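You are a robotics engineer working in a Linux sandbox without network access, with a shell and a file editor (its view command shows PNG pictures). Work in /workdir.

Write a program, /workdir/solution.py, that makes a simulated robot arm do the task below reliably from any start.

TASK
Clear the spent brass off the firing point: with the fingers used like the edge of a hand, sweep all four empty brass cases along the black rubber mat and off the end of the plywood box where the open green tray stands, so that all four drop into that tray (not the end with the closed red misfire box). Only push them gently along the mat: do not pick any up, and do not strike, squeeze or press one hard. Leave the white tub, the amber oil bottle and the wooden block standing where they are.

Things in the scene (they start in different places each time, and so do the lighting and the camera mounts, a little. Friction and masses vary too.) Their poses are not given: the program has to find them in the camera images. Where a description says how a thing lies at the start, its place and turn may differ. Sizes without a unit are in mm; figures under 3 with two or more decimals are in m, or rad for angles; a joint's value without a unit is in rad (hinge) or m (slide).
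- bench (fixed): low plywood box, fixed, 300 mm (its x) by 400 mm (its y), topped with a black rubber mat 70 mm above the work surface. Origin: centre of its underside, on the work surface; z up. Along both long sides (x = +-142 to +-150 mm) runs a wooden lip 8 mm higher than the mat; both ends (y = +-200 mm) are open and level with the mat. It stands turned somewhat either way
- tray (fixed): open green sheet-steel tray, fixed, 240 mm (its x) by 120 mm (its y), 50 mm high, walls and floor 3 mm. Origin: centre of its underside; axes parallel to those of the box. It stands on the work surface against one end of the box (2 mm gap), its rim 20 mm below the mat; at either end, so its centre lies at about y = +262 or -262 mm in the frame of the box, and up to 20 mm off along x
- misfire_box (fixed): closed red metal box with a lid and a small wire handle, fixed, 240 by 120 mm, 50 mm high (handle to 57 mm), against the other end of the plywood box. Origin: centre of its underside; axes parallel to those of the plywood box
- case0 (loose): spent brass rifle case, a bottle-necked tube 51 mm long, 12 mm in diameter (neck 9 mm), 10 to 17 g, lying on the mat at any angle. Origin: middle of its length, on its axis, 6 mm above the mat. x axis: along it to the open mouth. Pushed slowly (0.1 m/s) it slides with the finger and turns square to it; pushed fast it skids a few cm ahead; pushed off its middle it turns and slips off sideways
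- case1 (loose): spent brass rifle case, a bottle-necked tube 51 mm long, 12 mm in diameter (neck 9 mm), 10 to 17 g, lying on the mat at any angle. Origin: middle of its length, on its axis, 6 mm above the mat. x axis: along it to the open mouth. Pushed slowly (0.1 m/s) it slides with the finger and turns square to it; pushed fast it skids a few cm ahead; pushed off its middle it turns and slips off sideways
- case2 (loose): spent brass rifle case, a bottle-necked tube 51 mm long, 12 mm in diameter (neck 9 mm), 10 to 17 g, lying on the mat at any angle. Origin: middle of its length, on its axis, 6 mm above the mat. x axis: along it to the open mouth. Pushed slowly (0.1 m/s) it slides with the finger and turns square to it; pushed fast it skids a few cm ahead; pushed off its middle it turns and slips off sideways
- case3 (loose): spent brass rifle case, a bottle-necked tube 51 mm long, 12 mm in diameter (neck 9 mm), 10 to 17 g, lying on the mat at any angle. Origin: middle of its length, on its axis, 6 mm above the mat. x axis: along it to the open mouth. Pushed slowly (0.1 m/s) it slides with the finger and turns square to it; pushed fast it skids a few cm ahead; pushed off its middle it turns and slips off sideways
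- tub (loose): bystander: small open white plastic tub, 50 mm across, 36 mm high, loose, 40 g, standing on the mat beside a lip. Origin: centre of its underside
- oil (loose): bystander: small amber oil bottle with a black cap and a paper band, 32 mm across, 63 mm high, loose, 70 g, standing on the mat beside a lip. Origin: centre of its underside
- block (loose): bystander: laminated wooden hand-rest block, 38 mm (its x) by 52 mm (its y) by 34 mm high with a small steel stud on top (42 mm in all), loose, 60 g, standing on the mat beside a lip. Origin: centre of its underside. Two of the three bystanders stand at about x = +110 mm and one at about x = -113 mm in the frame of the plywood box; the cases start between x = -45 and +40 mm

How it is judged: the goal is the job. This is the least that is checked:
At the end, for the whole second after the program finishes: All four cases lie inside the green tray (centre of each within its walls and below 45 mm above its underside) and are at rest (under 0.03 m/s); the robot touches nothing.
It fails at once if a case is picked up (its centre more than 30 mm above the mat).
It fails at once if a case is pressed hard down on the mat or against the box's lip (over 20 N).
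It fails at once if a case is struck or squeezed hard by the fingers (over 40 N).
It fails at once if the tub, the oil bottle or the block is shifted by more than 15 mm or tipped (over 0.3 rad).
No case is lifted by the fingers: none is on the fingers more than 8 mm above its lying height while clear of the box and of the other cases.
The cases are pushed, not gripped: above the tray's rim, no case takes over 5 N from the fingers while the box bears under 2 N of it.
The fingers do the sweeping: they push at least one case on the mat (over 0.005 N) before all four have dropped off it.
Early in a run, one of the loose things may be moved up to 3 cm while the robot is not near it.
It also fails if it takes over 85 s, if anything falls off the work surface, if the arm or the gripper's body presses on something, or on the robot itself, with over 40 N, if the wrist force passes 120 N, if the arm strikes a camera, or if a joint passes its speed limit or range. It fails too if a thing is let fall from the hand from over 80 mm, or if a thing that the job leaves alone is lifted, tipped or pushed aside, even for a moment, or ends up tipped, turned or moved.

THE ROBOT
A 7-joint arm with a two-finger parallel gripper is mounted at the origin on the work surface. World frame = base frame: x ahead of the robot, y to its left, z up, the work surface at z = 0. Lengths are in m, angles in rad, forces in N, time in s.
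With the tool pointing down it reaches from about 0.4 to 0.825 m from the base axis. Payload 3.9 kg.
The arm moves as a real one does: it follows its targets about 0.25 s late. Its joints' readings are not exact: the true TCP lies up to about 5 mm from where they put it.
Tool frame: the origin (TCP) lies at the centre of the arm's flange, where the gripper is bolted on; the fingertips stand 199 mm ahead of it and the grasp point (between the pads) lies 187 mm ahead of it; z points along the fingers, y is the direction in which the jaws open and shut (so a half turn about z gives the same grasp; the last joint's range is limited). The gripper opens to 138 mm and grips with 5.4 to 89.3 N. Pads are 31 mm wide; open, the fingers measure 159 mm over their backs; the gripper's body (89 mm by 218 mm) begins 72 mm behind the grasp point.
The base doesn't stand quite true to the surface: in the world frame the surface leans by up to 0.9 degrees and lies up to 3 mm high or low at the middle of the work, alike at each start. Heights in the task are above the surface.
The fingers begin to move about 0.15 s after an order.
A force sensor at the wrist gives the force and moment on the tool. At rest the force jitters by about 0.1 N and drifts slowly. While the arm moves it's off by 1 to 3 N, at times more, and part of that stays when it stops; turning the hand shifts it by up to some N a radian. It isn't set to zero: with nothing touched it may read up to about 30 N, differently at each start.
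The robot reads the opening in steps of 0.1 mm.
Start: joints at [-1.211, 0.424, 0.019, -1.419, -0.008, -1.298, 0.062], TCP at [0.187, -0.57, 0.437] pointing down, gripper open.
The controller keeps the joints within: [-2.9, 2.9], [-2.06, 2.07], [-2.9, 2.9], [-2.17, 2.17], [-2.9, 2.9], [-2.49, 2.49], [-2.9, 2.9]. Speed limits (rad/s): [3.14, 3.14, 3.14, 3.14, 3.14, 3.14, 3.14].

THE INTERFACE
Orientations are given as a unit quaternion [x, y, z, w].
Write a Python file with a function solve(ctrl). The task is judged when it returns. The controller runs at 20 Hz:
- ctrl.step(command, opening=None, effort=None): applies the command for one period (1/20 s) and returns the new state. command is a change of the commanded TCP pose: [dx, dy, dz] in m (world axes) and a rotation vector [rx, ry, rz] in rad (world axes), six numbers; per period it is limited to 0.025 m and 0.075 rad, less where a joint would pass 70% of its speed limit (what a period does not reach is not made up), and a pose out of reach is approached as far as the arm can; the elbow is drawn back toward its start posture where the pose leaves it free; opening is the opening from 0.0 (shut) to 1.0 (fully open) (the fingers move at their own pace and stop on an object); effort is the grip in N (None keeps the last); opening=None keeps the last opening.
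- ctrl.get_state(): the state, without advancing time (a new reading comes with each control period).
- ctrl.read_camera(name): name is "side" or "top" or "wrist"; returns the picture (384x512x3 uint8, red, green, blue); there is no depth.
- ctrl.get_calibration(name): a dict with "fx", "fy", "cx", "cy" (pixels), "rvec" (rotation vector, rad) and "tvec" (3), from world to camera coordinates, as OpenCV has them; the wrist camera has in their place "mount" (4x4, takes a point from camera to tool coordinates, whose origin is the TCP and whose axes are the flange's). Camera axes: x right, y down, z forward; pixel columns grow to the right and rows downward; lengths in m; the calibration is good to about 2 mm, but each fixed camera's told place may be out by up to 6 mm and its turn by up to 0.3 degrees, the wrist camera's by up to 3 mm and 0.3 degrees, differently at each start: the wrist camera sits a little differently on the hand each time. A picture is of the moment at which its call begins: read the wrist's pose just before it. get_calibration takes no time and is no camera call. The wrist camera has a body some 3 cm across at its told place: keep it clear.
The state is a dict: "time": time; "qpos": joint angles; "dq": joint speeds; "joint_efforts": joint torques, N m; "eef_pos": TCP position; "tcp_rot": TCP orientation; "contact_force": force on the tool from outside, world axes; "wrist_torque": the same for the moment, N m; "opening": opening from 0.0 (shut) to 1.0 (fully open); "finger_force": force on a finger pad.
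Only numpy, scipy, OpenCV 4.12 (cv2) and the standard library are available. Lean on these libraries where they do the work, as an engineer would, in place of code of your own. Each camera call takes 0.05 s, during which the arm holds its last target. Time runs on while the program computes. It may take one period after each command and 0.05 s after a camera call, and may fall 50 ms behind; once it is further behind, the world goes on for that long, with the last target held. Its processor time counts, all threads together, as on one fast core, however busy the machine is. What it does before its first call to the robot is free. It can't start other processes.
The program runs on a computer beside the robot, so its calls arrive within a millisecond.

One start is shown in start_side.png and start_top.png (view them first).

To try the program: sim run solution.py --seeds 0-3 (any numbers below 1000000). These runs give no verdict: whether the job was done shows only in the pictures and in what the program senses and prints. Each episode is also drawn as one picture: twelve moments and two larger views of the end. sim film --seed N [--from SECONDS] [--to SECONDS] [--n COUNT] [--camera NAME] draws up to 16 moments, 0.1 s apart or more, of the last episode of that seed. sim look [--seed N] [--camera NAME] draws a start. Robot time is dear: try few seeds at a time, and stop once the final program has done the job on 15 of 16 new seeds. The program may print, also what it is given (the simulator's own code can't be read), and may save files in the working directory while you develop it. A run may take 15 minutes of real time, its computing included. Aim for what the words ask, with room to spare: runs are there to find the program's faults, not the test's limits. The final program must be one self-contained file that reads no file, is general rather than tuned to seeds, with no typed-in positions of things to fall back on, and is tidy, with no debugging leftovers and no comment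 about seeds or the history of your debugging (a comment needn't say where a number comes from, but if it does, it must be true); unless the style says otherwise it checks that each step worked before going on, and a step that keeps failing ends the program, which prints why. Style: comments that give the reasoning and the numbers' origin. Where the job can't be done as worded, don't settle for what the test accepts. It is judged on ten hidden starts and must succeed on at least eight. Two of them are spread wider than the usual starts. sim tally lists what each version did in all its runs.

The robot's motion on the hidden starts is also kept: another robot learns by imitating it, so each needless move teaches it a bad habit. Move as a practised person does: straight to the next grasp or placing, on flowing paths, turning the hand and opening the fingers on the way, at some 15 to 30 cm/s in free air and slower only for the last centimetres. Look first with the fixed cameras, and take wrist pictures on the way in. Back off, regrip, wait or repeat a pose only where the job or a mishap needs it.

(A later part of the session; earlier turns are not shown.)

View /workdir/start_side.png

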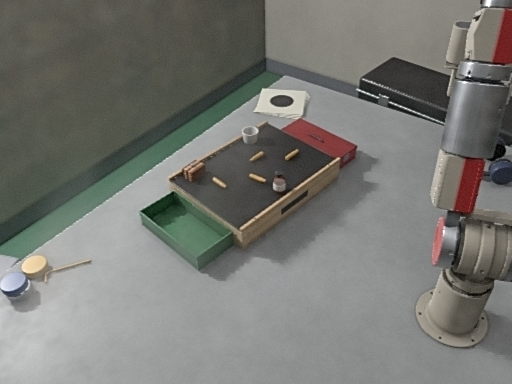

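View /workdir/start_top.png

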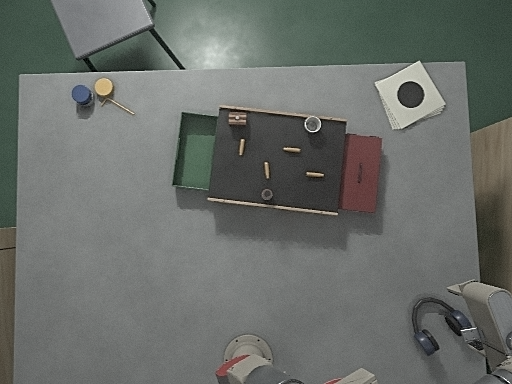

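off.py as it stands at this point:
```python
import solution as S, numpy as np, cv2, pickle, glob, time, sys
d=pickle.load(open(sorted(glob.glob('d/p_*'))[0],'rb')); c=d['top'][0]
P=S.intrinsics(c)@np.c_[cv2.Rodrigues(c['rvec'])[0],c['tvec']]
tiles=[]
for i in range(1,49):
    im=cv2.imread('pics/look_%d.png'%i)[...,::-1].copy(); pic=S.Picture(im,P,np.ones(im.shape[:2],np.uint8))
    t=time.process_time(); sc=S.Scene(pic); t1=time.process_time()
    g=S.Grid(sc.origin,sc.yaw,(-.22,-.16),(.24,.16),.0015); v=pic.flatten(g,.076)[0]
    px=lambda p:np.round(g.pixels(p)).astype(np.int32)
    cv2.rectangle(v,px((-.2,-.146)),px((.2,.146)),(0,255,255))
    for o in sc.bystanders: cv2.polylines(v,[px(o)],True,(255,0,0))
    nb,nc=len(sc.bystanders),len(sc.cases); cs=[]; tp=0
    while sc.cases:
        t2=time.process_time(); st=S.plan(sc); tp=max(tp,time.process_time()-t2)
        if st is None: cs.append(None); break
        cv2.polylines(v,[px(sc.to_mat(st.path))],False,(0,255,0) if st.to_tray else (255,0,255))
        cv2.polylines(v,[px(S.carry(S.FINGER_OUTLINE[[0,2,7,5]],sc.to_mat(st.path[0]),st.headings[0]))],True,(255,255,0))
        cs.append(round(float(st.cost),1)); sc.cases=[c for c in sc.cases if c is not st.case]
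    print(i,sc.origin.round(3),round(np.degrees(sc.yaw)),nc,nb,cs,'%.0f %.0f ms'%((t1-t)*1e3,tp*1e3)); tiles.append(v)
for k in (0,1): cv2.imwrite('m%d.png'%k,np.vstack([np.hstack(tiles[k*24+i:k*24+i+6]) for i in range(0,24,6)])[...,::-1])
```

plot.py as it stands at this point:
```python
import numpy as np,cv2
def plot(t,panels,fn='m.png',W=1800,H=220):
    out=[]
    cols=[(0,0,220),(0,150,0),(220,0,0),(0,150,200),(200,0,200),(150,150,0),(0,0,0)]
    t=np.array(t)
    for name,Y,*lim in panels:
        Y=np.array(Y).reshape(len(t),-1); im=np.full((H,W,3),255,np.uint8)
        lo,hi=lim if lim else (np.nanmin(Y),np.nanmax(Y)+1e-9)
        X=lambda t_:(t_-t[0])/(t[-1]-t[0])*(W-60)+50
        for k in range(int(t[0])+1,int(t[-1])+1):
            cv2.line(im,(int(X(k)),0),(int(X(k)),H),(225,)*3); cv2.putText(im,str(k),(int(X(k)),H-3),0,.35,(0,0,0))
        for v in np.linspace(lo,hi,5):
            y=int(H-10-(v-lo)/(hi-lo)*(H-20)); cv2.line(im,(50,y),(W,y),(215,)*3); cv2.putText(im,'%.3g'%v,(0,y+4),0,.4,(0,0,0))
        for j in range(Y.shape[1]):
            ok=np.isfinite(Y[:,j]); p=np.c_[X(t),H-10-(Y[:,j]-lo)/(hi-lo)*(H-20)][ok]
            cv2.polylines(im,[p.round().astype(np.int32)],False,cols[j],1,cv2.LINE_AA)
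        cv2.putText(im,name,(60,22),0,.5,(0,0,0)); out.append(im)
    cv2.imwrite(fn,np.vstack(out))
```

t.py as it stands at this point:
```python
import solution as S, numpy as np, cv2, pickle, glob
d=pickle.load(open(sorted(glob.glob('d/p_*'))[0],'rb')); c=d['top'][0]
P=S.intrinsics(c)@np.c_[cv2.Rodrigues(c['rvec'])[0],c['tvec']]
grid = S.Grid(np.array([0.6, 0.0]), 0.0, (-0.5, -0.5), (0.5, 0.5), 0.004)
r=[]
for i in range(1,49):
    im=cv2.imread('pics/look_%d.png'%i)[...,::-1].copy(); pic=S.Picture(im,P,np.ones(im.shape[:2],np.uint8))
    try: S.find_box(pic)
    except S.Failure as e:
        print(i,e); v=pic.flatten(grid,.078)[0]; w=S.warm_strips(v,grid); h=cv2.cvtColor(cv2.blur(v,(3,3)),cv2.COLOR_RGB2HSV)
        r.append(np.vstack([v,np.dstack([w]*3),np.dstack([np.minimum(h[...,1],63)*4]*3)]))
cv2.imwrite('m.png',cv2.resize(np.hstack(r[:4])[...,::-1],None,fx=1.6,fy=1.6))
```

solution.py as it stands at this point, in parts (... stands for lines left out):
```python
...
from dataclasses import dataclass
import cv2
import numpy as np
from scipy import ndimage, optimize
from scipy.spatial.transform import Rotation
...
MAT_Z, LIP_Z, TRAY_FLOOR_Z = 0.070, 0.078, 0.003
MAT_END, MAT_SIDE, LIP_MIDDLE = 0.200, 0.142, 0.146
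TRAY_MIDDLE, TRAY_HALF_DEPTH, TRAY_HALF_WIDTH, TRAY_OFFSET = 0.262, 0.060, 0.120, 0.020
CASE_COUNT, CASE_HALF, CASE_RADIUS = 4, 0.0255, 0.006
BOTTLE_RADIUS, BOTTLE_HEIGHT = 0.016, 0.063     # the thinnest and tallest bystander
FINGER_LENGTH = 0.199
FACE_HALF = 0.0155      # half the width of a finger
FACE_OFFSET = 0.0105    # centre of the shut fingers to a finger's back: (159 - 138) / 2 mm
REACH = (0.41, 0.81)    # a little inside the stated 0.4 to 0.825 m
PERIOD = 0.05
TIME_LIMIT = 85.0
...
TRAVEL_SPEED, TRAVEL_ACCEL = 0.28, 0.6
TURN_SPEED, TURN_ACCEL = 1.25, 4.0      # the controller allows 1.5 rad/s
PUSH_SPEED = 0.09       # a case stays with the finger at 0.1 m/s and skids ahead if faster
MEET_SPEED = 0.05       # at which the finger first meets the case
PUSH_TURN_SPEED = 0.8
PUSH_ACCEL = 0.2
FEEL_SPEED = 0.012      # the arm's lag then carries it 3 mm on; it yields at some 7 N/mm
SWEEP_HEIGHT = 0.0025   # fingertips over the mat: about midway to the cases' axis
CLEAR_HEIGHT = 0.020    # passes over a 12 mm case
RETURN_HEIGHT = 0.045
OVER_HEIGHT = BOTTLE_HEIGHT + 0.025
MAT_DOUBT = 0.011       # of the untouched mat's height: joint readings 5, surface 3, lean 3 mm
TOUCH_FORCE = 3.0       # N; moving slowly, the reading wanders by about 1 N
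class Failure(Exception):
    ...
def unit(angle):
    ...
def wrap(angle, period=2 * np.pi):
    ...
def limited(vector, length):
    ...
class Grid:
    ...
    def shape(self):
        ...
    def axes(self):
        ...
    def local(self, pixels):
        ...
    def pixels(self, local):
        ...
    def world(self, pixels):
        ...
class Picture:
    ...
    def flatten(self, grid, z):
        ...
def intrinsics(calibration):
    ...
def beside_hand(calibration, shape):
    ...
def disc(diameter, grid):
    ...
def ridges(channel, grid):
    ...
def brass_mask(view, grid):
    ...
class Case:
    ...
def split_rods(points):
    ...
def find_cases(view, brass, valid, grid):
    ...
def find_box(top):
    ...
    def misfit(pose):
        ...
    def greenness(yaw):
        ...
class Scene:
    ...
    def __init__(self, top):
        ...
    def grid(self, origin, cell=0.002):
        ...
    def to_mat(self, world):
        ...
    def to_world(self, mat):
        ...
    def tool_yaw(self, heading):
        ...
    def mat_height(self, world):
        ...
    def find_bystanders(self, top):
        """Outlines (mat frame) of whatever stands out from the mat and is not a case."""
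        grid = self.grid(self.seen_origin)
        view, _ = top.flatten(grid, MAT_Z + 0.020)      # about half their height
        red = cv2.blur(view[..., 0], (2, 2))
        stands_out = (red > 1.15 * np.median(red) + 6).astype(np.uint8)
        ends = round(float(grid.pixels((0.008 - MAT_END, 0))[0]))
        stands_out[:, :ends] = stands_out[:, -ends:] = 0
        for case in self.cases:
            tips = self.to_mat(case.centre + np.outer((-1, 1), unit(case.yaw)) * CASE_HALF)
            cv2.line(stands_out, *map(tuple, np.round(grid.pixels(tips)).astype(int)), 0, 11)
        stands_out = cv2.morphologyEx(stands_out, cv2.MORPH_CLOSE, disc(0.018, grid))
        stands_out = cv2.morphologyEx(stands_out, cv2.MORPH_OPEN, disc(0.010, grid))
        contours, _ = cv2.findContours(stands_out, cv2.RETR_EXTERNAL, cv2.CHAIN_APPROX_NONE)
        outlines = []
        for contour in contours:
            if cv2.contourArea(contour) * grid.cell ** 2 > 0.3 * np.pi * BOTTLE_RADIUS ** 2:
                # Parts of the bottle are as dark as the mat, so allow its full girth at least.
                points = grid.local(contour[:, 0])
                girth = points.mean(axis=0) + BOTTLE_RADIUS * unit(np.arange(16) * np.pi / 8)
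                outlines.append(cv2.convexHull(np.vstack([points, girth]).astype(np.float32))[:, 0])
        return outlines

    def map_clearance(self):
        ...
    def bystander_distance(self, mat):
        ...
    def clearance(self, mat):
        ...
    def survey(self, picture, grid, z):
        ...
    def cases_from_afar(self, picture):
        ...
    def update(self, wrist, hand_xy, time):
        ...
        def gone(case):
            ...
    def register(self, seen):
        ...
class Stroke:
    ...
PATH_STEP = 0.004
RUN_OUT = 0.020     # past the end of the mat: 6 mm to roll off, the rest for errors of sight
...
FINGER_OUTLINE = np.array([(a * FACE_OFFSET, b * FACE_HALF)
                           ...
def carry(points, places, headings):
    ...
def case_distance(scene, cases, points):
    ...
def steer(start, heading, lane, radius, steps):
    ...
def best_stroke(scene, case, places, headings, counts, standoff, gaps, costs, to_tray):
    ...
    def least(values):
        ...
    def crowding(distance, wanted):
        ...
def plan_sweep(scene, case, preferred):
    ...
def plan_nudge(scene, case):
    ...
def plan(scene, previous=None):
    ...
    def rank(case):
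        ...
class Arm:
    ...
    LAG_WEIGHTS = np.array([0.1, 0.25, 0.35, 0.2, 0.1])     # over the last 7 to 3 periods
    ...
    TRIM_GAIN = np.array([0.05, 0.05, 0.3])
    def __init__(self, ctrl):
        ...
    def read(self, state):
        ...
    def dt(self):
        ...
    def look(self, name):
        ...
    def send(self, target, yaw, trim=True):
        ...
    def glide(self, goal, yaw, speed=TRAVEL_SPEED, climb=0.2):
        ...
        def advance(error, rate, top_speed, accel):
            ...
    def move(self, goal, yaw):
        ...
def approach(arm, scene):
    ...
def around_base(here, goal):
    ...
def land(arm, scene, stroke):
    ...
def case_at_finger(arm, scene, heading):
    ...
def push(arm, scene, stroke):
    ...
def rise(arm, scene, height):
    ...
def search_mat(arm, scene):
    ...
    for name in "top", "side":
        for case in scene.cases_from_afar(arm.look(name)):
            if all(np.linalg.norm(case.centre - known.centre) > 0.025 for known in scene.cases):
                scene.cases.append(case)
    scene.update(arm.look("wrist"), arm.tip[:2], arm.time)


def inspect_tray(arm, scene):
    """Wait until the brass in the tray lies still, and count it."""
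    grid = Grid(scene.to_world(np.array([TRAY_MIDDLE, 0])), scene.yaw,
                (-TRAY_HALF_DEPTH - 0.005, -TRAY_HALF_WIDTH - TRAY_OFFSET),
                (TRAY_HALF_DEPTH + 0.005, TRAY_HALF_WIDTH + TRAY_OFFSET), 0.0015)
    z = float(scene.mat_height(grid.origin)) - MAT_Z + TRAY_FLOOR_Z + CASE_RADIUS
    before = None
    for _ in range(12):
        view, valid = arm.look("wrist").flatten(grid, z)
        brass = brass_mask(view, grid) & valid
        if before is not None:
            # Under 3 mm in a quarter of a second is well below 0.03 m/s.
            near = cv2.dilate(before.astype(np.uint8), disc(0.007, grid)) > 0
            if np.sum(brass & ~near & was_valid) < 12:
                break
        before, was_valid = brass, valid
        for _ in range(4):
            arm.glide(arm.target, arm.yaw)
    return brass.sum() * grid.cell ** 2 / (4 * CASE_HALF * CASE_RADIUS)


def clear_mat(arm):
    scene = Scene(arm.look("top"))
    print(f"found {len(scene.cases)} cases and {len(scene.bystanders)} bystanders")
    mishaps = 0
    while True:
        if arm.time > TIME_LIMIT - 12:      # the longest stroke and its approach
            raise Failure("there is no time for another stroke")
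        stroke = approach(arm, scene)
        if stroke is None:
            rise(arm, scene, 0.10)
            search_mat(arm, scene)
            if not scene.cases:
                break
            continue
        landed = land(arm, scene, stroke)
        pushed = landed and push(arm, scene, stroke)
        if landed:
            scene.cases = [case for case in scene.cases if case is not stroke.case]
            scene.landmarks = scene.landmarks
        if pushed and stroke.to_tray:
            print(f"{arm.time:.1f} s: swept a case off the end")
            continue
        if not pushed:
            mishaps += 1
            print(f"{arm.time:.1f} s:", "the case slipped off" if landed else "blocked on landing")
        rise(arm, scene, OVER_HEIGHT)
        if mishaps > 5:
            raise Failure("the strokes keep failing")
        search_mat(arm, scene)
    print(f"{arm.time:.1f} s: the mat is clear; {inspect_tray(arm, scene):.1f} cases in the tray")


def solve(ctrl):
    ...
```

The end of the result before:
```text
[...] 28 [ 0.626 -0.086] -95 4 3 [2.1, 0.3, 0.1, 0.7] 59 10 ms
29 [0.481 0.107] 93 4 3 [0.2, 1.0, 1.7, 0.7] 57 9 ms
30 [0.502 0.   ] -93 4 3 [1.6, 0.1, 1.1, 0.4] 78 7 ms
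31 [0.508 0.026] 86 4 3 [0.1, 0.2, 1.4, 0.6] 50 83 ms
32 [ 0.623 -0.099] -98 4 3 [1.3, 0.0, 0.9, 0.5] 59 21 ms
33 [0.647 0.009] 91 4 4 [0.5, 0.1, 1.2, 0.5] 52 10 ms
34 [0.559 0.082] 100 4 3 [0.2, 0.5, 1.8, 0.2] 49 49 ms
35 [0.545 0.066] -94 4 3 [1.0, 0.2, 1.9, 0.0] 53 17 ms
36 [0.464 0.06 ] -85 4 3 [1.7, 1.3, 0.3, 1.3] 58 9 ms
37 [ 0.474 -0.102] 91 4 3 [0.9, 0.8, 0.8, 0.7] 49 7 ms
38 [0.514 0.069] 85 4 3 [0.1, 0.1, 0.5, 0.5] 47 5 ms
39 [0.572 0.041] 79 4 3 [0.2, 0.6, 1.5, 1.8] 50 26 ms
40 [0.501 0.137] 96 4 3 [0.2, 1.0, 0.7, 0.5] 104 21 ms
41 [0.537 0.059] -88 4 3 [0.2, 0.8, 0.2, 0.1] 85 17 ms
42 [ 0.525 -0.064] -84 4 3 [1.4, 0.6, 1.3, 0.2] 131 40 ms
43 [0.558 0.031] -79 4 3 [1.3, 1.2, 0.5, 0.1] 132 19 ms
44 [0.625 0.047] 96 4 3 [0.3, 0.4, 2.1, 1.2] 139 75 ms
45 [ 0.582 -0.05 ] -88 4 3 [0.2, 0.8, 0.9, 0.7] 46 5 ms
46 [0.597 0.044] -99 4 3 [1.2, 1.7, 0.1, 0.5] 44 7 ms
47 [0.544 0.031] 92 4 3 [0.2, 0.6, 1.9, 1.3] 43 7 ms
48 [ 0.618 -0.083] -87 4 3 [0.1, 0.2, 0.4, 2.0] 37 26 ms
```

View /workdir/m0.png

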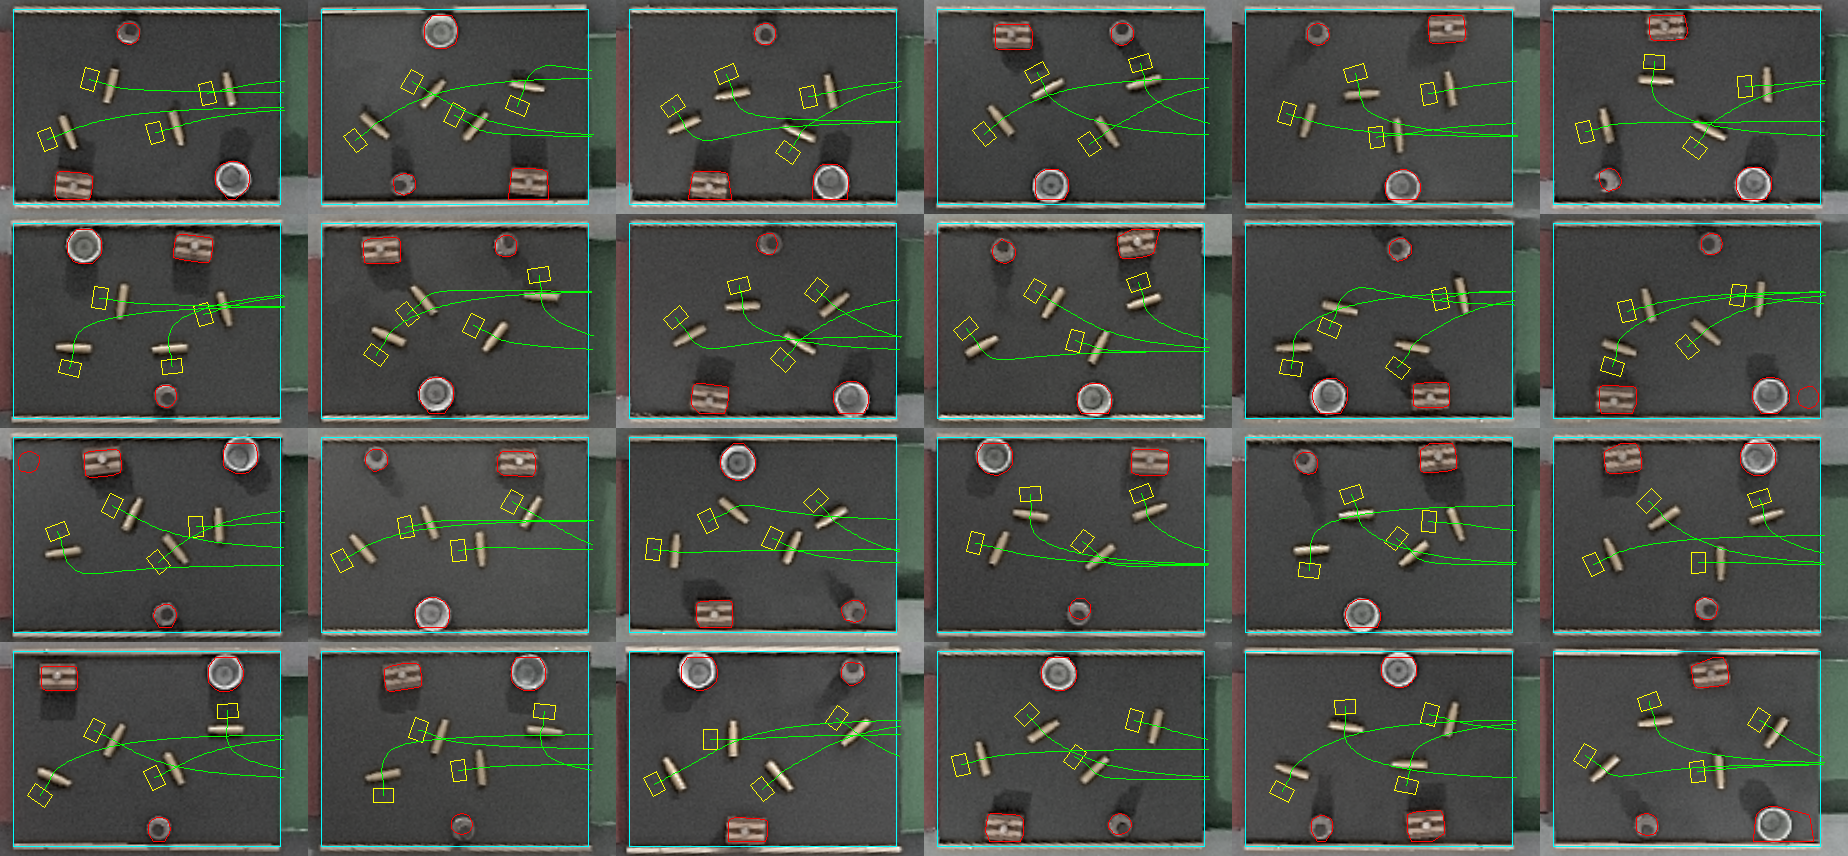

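```bash
cd /workdir; python3 - <<'E'
s=open('solution.py').read()
s=s.replace('''        stands_out = (red > 1.15 * np.median(red) + 6).astype(np.uint8)
''','''        # Sheen lightens whole corners of the mat, so compare with the mat round about.
        mat = cv2.medianBlur(red, int(0.12 / grid.cell) | 1)
        stands_out = (red > 1.15 * np.maximum(mat, np.median(red)) + 6).astype(np.uint8)
''').replace("cv2.medianBlur(red, int(0.12 / grid.cell) | 1)","cv2.medianBlur(cv2.copyMakeBorder(red,30,30,30,30,cv2.BORDER_REFLECT), 61)[30:-30,30:-30]")
s=s.replace("        mat = cv2.medianBlur(cv2.copyMakeBorder(red,30,30,30,30,cv2.BORDER_REFLECT), 61)[30:-30,30:-30]\n","""        mat = ndimage.median_filter(red[::4, ::4], round(0.03 / grid.cell), mode="reflect")
        mat = cv2.resize(mat, red.shape[::-1])
""")
open('solution.py','w').write(s)
E
python3 off.py | awk '!/ 4 3 \[/'
cat > t.py <<'E'
import solution as S, numpy as np, cv2, pickle, glob
d=pickle.load(open(sorted(glob.glob('d/p_*'))[0],'rb')); c=d['top'][0]
P=S.intrinsics(c)@np.c_[cv2.Rodrigues(c['rvec'])[0],c['tvec']]
rows=[]
for i in range(1,49):
    im=cv2.imread('pics/look_%d.png'%i)[...,::-1].copy(); pic=S.Picture(im,P,np.ones(im.shape[:2],np.uint8))
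    sc=S.Scene(pic); g=sc.grid(sc.origin); v,_=pic.flatten(g,.076); b=S.brass_mask(v,g)
    n,l,st,ce=cv2.connectedComponentsWithStats(b.astype(np.uint8))
    for k in range(1,n):
        if st[k,4]>40:
            r,gr,bl=v[l==k].mean(0); p=np.argwhere(l==k)*2.; e=np.sqrt(12*np.linalg.eigvalsh(np.cov(p.T)))
            rows.append([i,abs(g.local(ce[k])[1])<.07,st[k,4]/153,(gr-bl)/(r-bl),(r-bl)/r,*e])
R=np.array(rows); np.set_printoptions(suppress=True,precision=2,linewidth=200)
print(np.percentile(R[R[:,1]==1],[0,2,50,98,100],axis=0)); print(np.percentile(R[R[:,1]==0],[0,2,50,98,100],axis=0)); print(R[R[:,0]==27])
E
python3 t.py
cat > dev.py <<'E'
import pickle, time, numpy as np, traceback
src=open('/workdir/solution.py').read()
import types,sys
S=types.ModuleType('sol'); sys.modules['sol']=S; exec(compile(src,'solution.py','exec'),S.__dict__)
def solve(ctrl):
    L={'steps':[],'pics':[],'ev':[]}
    send,look=S.Arm.send,S.Arm.look
    def send2(self,*a,**k):
        send(self,*a,**k); L['steps'].append((self.time,self.target.copy(),self.yaw,self.tip.copy(),self.measured_yaw,self.force.copy(),self.trim.copy(),self.state['qpos'],self.rotation[:,2].copy()))
    def look2(self,n):
        t,tip,y=self.time,self.tip.copy(),self.measured_yaw; p=look(self,n); L['pics'].append((t,n,p.image,p.projection,tip,y,L.get('phase'))); return p
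    S.Arm.send,S.Arm.look=send2,look2
    def wrapf(name):
        f=getattr(S,name)
        def g(arm,scene,*a):
            L['phase']=name; t=arm.time; r=f(arm,scene,*a)
            if name=='approach' and r is not None:
                print('  %.1f plan case'%arm.time,(scene.to_mat(r.case.centre)*1e3).round(),'head %.0f cost %.1f'%(np.degrees(r.headings[0]),r.cost),'age %.1f'%(arm.time-r.case.seen_at),'shift',((scene.origin-scene.seen_origin)*1e3).round(1),'n',len(scene.cases),'moved %.0f'%(1e3*min(np.linalg.norm(r.case.centre-l.centre) for l in scene.landmarks)),'box',scene.origin.round(2),round(scene.yaw,2))
            if name=='land' and r: print('  %.1f touch'%arm.time,(scene.touches[-1]*1e3).round(1),'off',((arm.tip[:2]-a[0].path[0])*1e3).round(1))
            L['ev'].append((name,t,arm.time,a[0].path if name=='push' else None)); L['touches']=scene.touches; L['scene']=(scene.origin,scene.yaw,scene.bystanders); return r
        setattr(S,name,g)
    for n in ('approach','land','push','inspect_tray'): wrapf(n)
    try: S.solve(ctrl)
    except Exception: print(traceback.format_exc())
    fn='/workdir/d/r_%d.pkl'%(time.time_ns()%10**12//1000); pickle.dump(L,open(fn,'wb')); print(fn)
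E
sim run dev.py --seeds 0-1
```

```text
27 [ 0.631 -0.067] -102 3 4 [0.9, 1.4, 2.4] 49 5 ms
[[ 1.    1.    0.35  0.55  0.19  6.76 44.21]
 [ 1.82  1.    0.66  0.56  0.19 10.05 45.22]
 [24.5   1.    0.93  0.58  0.22 11.32 49.76]
 [47.18  1.    1.01  0.61  0.23 12.14 52.13]
 [48.    1.    1.04  0.62  0.24 12.31 52.63]]
[[ 1.    0.    0.66  0.39  0.19  7.87 52.42]
 [ 1.98  0.    0.85  0.39  0.19 11.48 52.76]
 [25.    0.    2.64  0.41  0.21 40.62 54.97]
 [47.02  0.    2.91  0.43  0.23 42.4  59.82]
 [48.    0.    3.12  0.44  0.23 42.41 61.54]]
[[27.    0.    2.63  0.42  0.21 40.91 55.1 ]
 [27.    1.    0.95  0.6   0.23 11.51 50.44]
 [27.    1.    0.54  0.61  0.21 10.07 49.1 ]
 [27.    1.    0.35  0.61  0.22  6.76 48.59]
 [27.    1.    0.75  0.6   0.21 10.31 45.46]]
seed 0: ran (33.41 s, 0.26 s of it while the program computed)
  peaks (forces smoothed over 0.04 s; joint_speed as a share of its limit): {'wrist_N': 14.15, 'joint_speed': 0.43}
  printed:
    found 4 cases and 3 bystanders
      2.4 plan case [112. -44.] head -37 cost 1.0 age 0.5 shift [-1.3 10.2] n 4 moved 10 box [ 0.6  -0.12] -1.77
      3.6 touch [ 557.7 -193.6   73.9] off [-1.6  1.5]
    5.9 s: swept a case off the end
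      7.2 plan case [51. 28.] head 39 cost 0.9 age 0.4 shift [-3.7  5.9] n 3 moved 6 box [ 0.59 -0.12] -1.77
      8.2 touch [ 596.5 -143.9   73.9] off [0.9 1.8]
    11.1 s: swept a case off the end
      13.2 plan case [-47. -41.] head -32 cost 5.4 age 0.6 shift [-5.7  5.5] n 3 moved 8 box [ 0.59 -0.12] -1.77
      14.2 touch [588.4 -40.4  73.6] off [-0.9 -1.2]
    18.3 s: swept a case off the end
      20.6 plan case [145.  86.] head 24 cost 3.1 age 1.6 shift [-5.7  5.5] n 2 moved 106 box [ 0.59 -0.12] -1.77
      21.4 touch [ 639.6 -244.9   74.7] off [-0.8  0.6]
    23.6 s: swept a case off the end
      25.6 plan case [-141.   23.] head 7 cost 0.2 age 0.6 shift [-5.7  4.2] n 2 moved 9 box [ 0.59 -0.12] -1.77
      26.6 touch [645.   45.   73.6] off [-0.2  0.6]
    31.2 s: swept a case off the end
    stopped: the fingers cannot get behind any case without touching something
    /workdir/d/r_271803343.pkl
seed 1: ran (31.4 s)
  peaks (forces smoothed over 0.04 s; joint_speed as a share of its limit): {'wrist_N': 53.46, 'joint_speed': 0.46}
  printed:
    found 4 cases and 3 bystanders
      3.1 plan case [132. -21.] head 37 cost 0.6 age 0.4 shift [0. 0.] n 4 moved 6 box [0.6  0.13] -1.39
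      4.3 touch [576.   21.2  73.2] off [-0.9 -0.3]
    6.0 s: swept a case off the end
      7.4 plan case [50. 25.] head -38 cost 0.8 age 0.7 shift [ 1.3 -3.1] n 3 moved 1 box [0.6  0.13] -1.39
      8.4 touch [651.1 114.8  73.4] off [-0.6  0.4]
    11.1 s: swept a case off the end
      12.7 plan case [-40. -36.] head 55 cost 1.1 age 0.3 shift [ 0.8 -5.3] n 2 moved 8 box [0.6  0.13] -1.39
      13.8 touch [523.6 177.8  72.4] off [-3.6  4.9]
    16.4 s: the case slipped off
      18.1 plan case [-2. 36.] head 54 cost 1.6 age 0.3 shift [ 0.3 -4.4] n 2 moved 51 box [0.6  0.13] -1.39
      18.8 touch [603.5 147.2  73. ] off [-1.3 -2.8]
    21.8 s: the case slipped off
      24.1 plan case [-123.   31.] head -2 cost 0.1 age 0.5 shift [ 0.3 -3.7] n 2 moved 2 box [0.6  0.13] -1.39
      25.1 touch [604.6 285.1  72.7] off [ 0.1 -2.8]
    29.4 s: swept a case off the end
    stopped: the fingers cannot get behind any case without touching something
    /workdir/d/r_272224268.pkl
seed 0 drawn, picture: /workdir/pics/film_6_0.png
seed 1 drawn, picture: /workdir/pics/film_6_1.png
2 run
```

```bash
cd /workdir; cat > an.py <<'E'
import pickle,sys,numpy as np,cv2
from plot import plot
L=pickle.load(open(sys.argv[1],'rb')); st=L['steps']
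t=np.array([s[0] for s in st]); C=np.array([s[1] for s in st]); P=np.array([s[3] for s in st]); F=np.array([s[5] for s in st])
T=np.array(L['touches']); m=T.mean(0); sp=T-m; sl=np.linalg.solve(sp[:,:2].T@sp[:,:2]+.03**2*np.eye(2),sp[:,:2].T@sp[:,2]); z=lambda p:m[2]+(p[:,:2]-m[:2])@sl
print('slope',sl,'res',(T[:,2]-z(T))*1e3)
Cd=np.array([np.interp(t-.25,t,C[:,k]) for k in range(3)]).T
plot(t,[('height',np.c_[P[:,2]-z(P),Cd[:,2]-z(Cd)]*1e3,-4,12),('err',(P-Cd)*1e3,-8,8),('v',np.gradient(P,t,axis=0),-.3,.3),('yaw',[(s[2],s[4]) for s in st]),('F',F-np.median(F,axis=0),-10,30),('trim',[s[6]*1e3 for s in st])],fn='m.png',H=190)
a,b=(float(x) for x in sys.argv[2:4]) if len(sys.argv)>2 else (0,99)
ims=[]
for p in L['pics']:
    if p[1]=='wrist' and a<=p[0]<=b and (p[6]!='approach' or len(sys.argv)>4):
        im=(p[2][150:310,130:330] if len(sys.argv)<=4 else cv2.resize(p[2][:310],(300,182))).copy(); cv2.putText(im,'%.1f'%p[0],(2,12),0,.45,(0,255,255)); ims.append(im)
n=1800//ims[0].shape[1]
while len(ims)%n: ims.append(ims[0]*0)
cv2.imwrite('w.png',np.vstack([np.hstack(ims[i:i+n]) for i in range(0,len(ims),n)])[...,::-1])
E
python3 an.py d/r_271803343.pkl; mv m.png m0.png; mv w.png w0.png; python3 an.py d/r_272224268.pkl
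```

View /workdir/w0.png

View /workdir/w.png

View /workdir/m.png

View /workdir/pics/film_6_1.png

```text
slope [ 0.00596182 -0.00348053] res [-0.0306136  -0.05181098 -0.01020325  0.07276725  0.01986058]
slope [ 0.00569674 -0.00279904] res [ 0.03676528  0.03012431 -0.05840345 -0.04387047  0.03538433]
```

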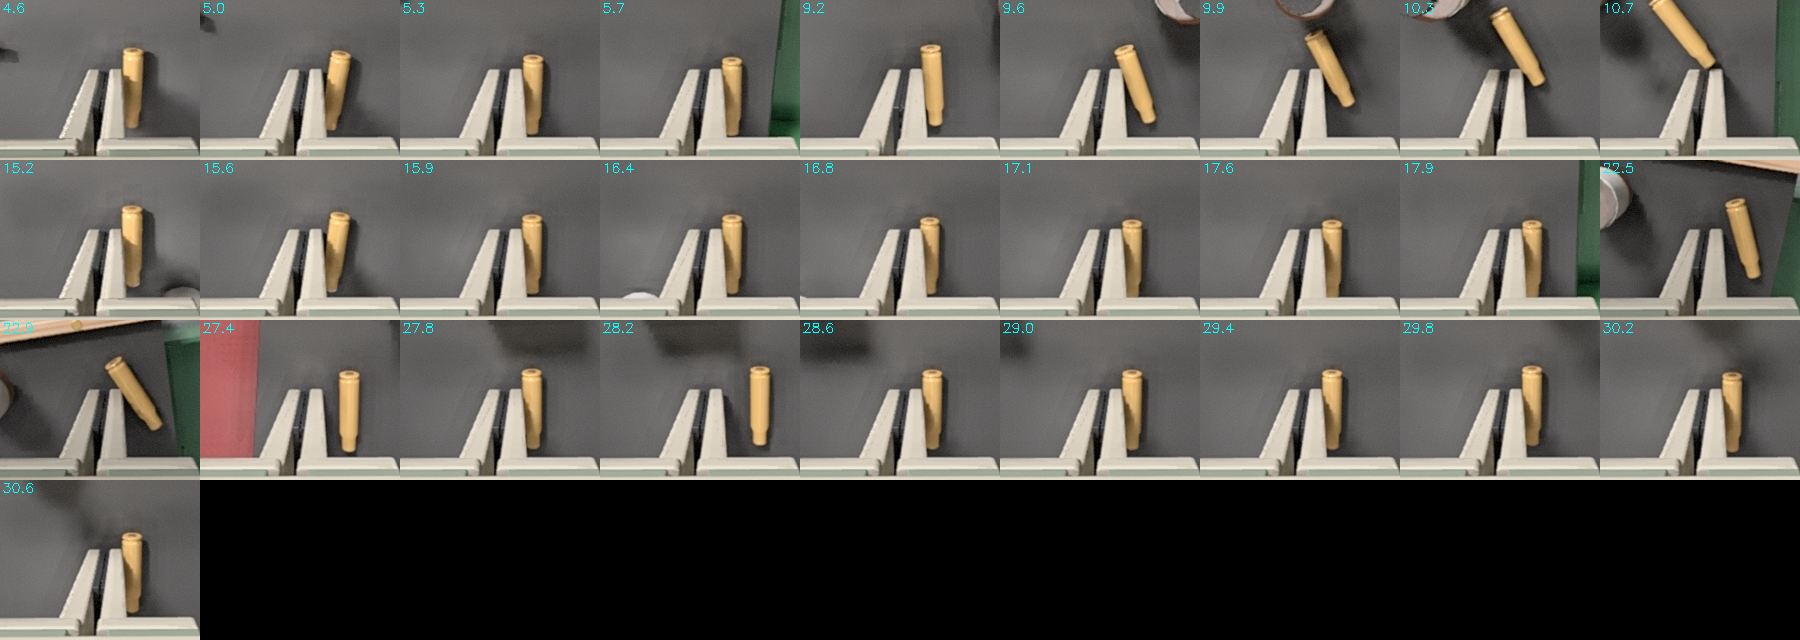

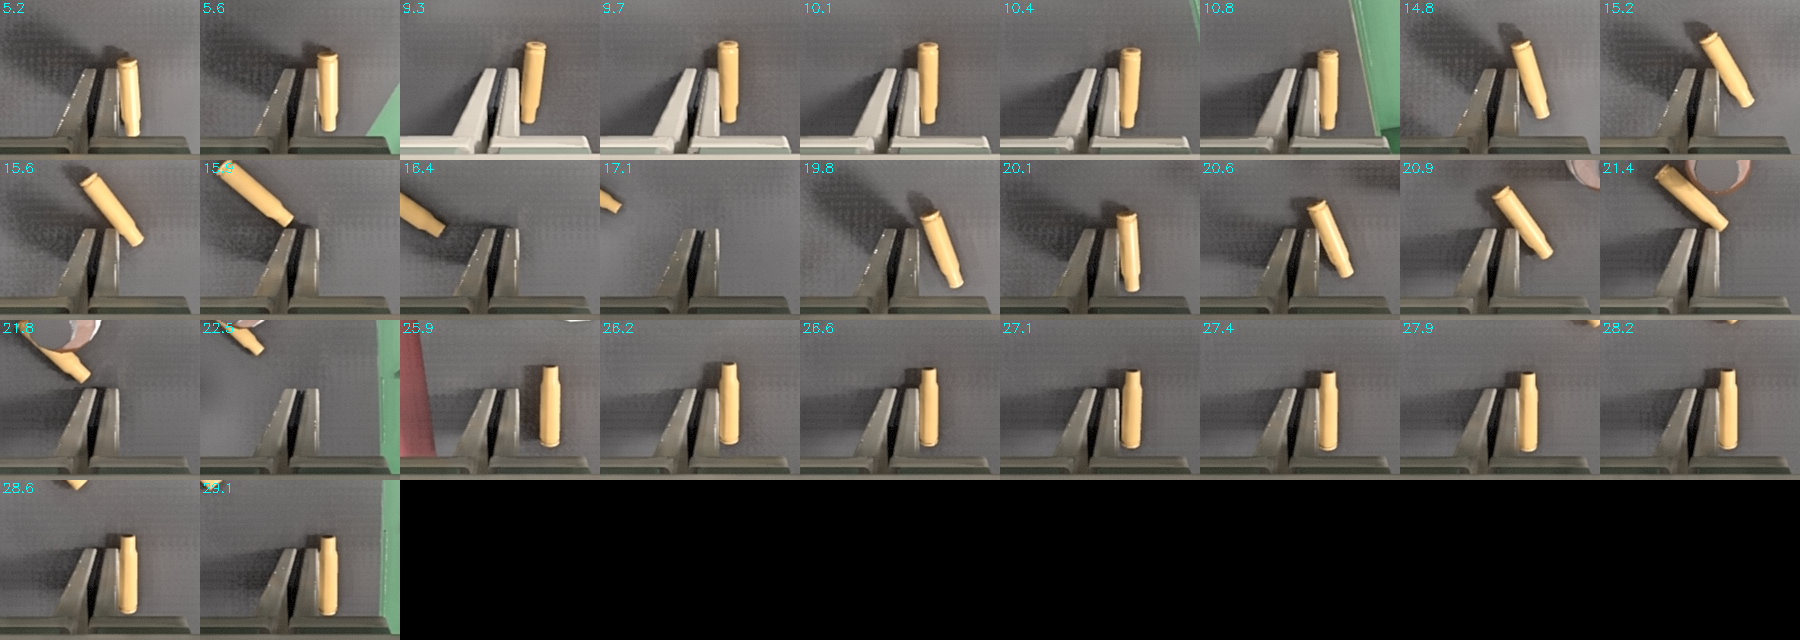

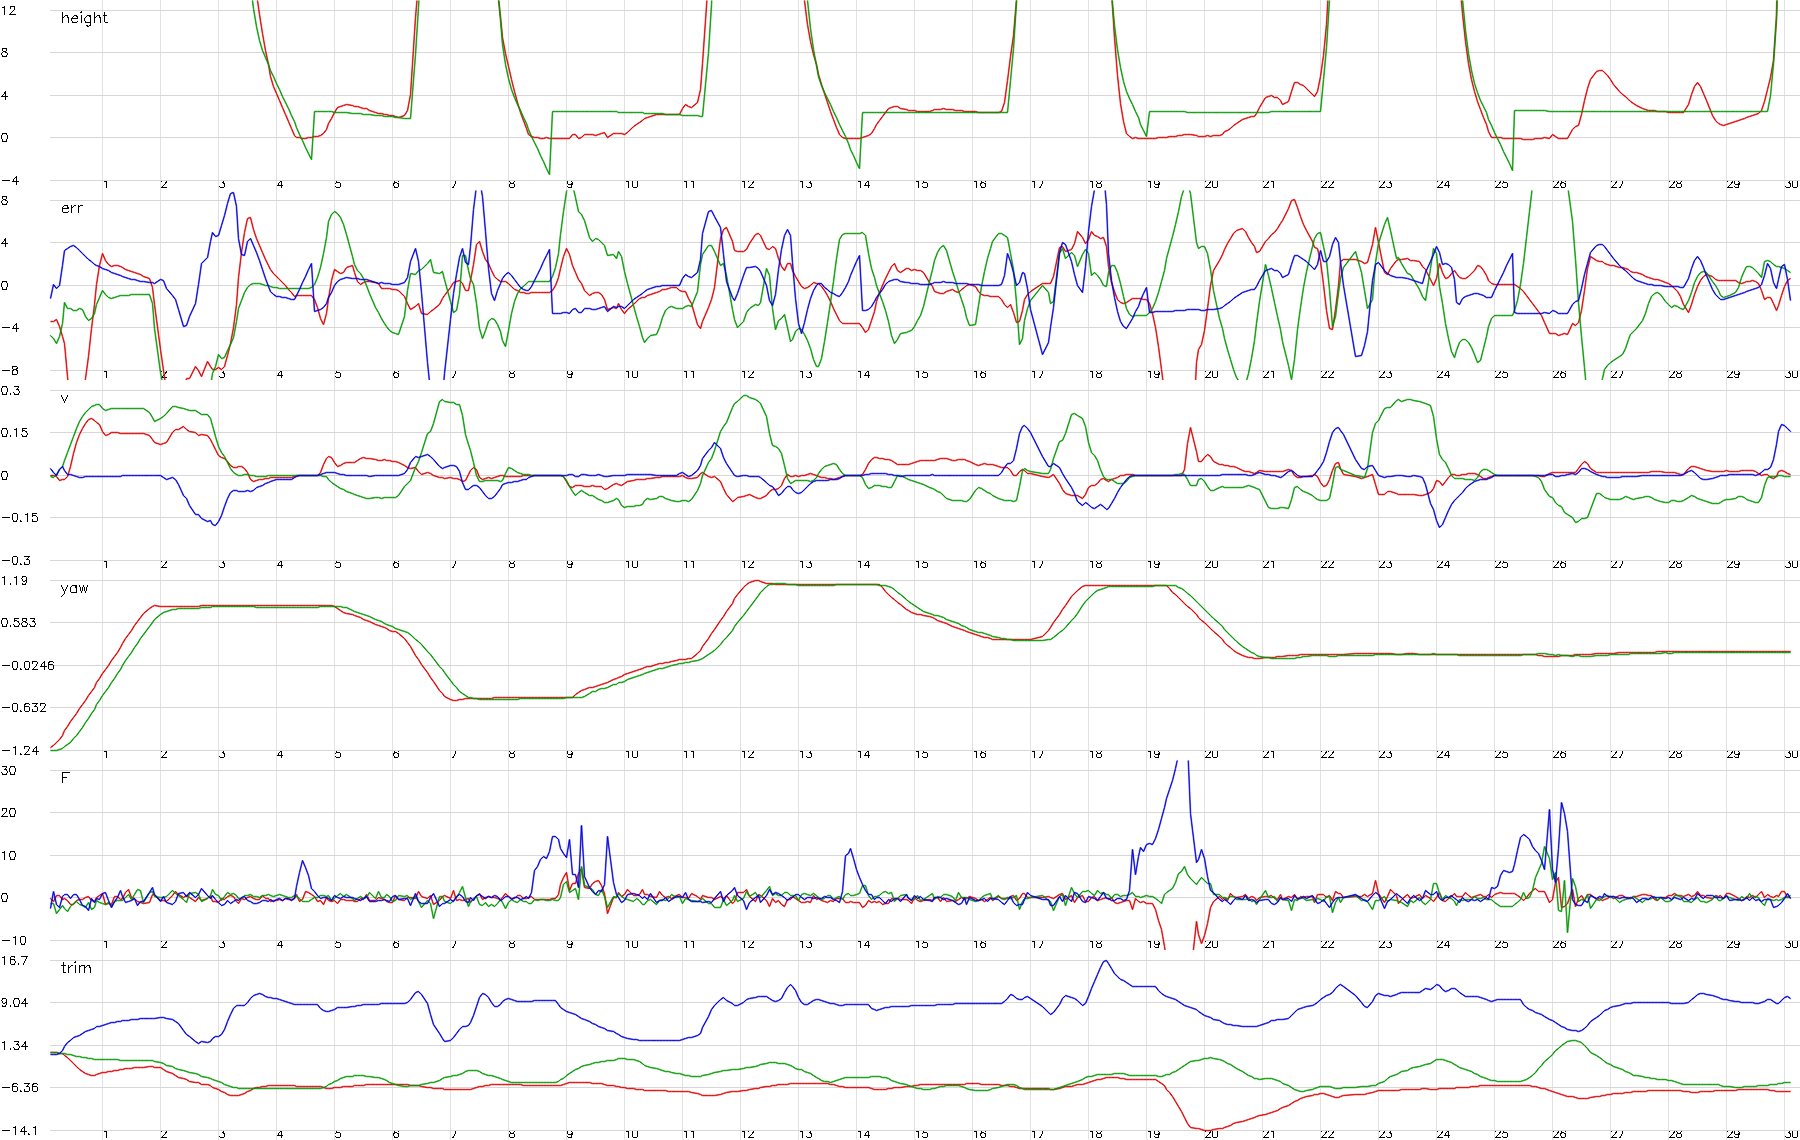

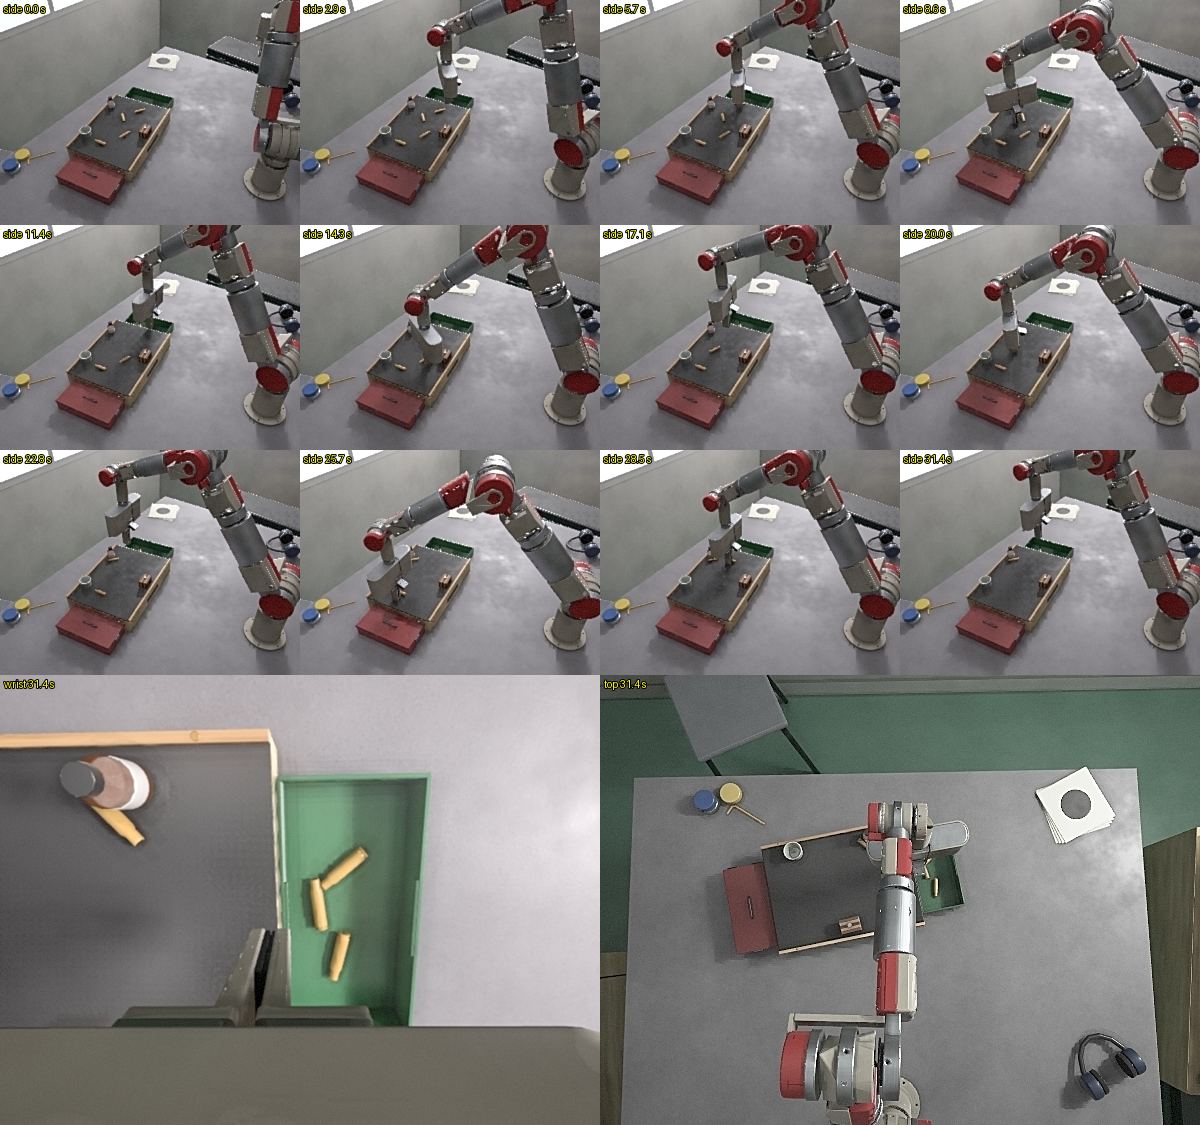

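```bash
cd /workdir; for s in 2 3 4 5 6 7 8 9; do sim look --seed $s --camera wrist; done | tail -1; cat > t.py <<'E'
import solution as S, numpy as np, cv2, pickle, glob
d=pickle.load(open(sorted(glob.glob('d/p_*'))[0],'rb')); c=d['wrist'][0]
P=S.intrinsics(c)@np.linalg.inv(c['mount'])[:3]
def draw(im,pts,x0,y0,w,h,k):
    v=cv2.resize(im[y0:y0+h,x0:x0+w],None,fx=k,fy=k,interpolation=cv2.INTER_CUBIC)
    for p in pts:
        q=P@np.r_[p,1]; q=(q[:2]/q[2]-[x0,y0]+.5)*k-.5; cv2.circle(v,q.round().astype(int),2,(0,0,255),-1)
    return v
pts=[(x,s*y,.199) for x in (.0155,-.0155) for s in (1,-1) for y in (.069,.0795)]
r=[np.vstack([draw(cv2.imread('pics/look_%d.png'%i),pts,x,200,55,75,4) for x in (95,325)]) for i in range(49,57)]
pts=[(x,y,.199) for x in (.0155,-.0155) for y in (0,.0105,-.0105)]
r2=[]
for f in sorted(glob.glob('d/r_*')):
    L=pickle.load(open(f,'rb')); W=[p[2] for p in L['pics'] if p[1]=='wrist']
    g=np.mean([np.abs(cv2.Sobel(w.astype(np.float32),-1,0,1)) for w in W[:6]],axis=0)
    for im in W[0],W[5],np.mean(W[:6],axis=0).astype(np.uint8),np.clip(g*2,0,255).astype(np.uint8): r2.append(draw(im[...,::-1].copy(),pts,205,200,55,75,4))
cv2.imwrite('m.png',np.vstack([np.hstack(r),np.hstack(r2)]))
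E
python3 t.py
```

View /workdir/m.png

```text
picture: /workdir/pics/look_56.png
```

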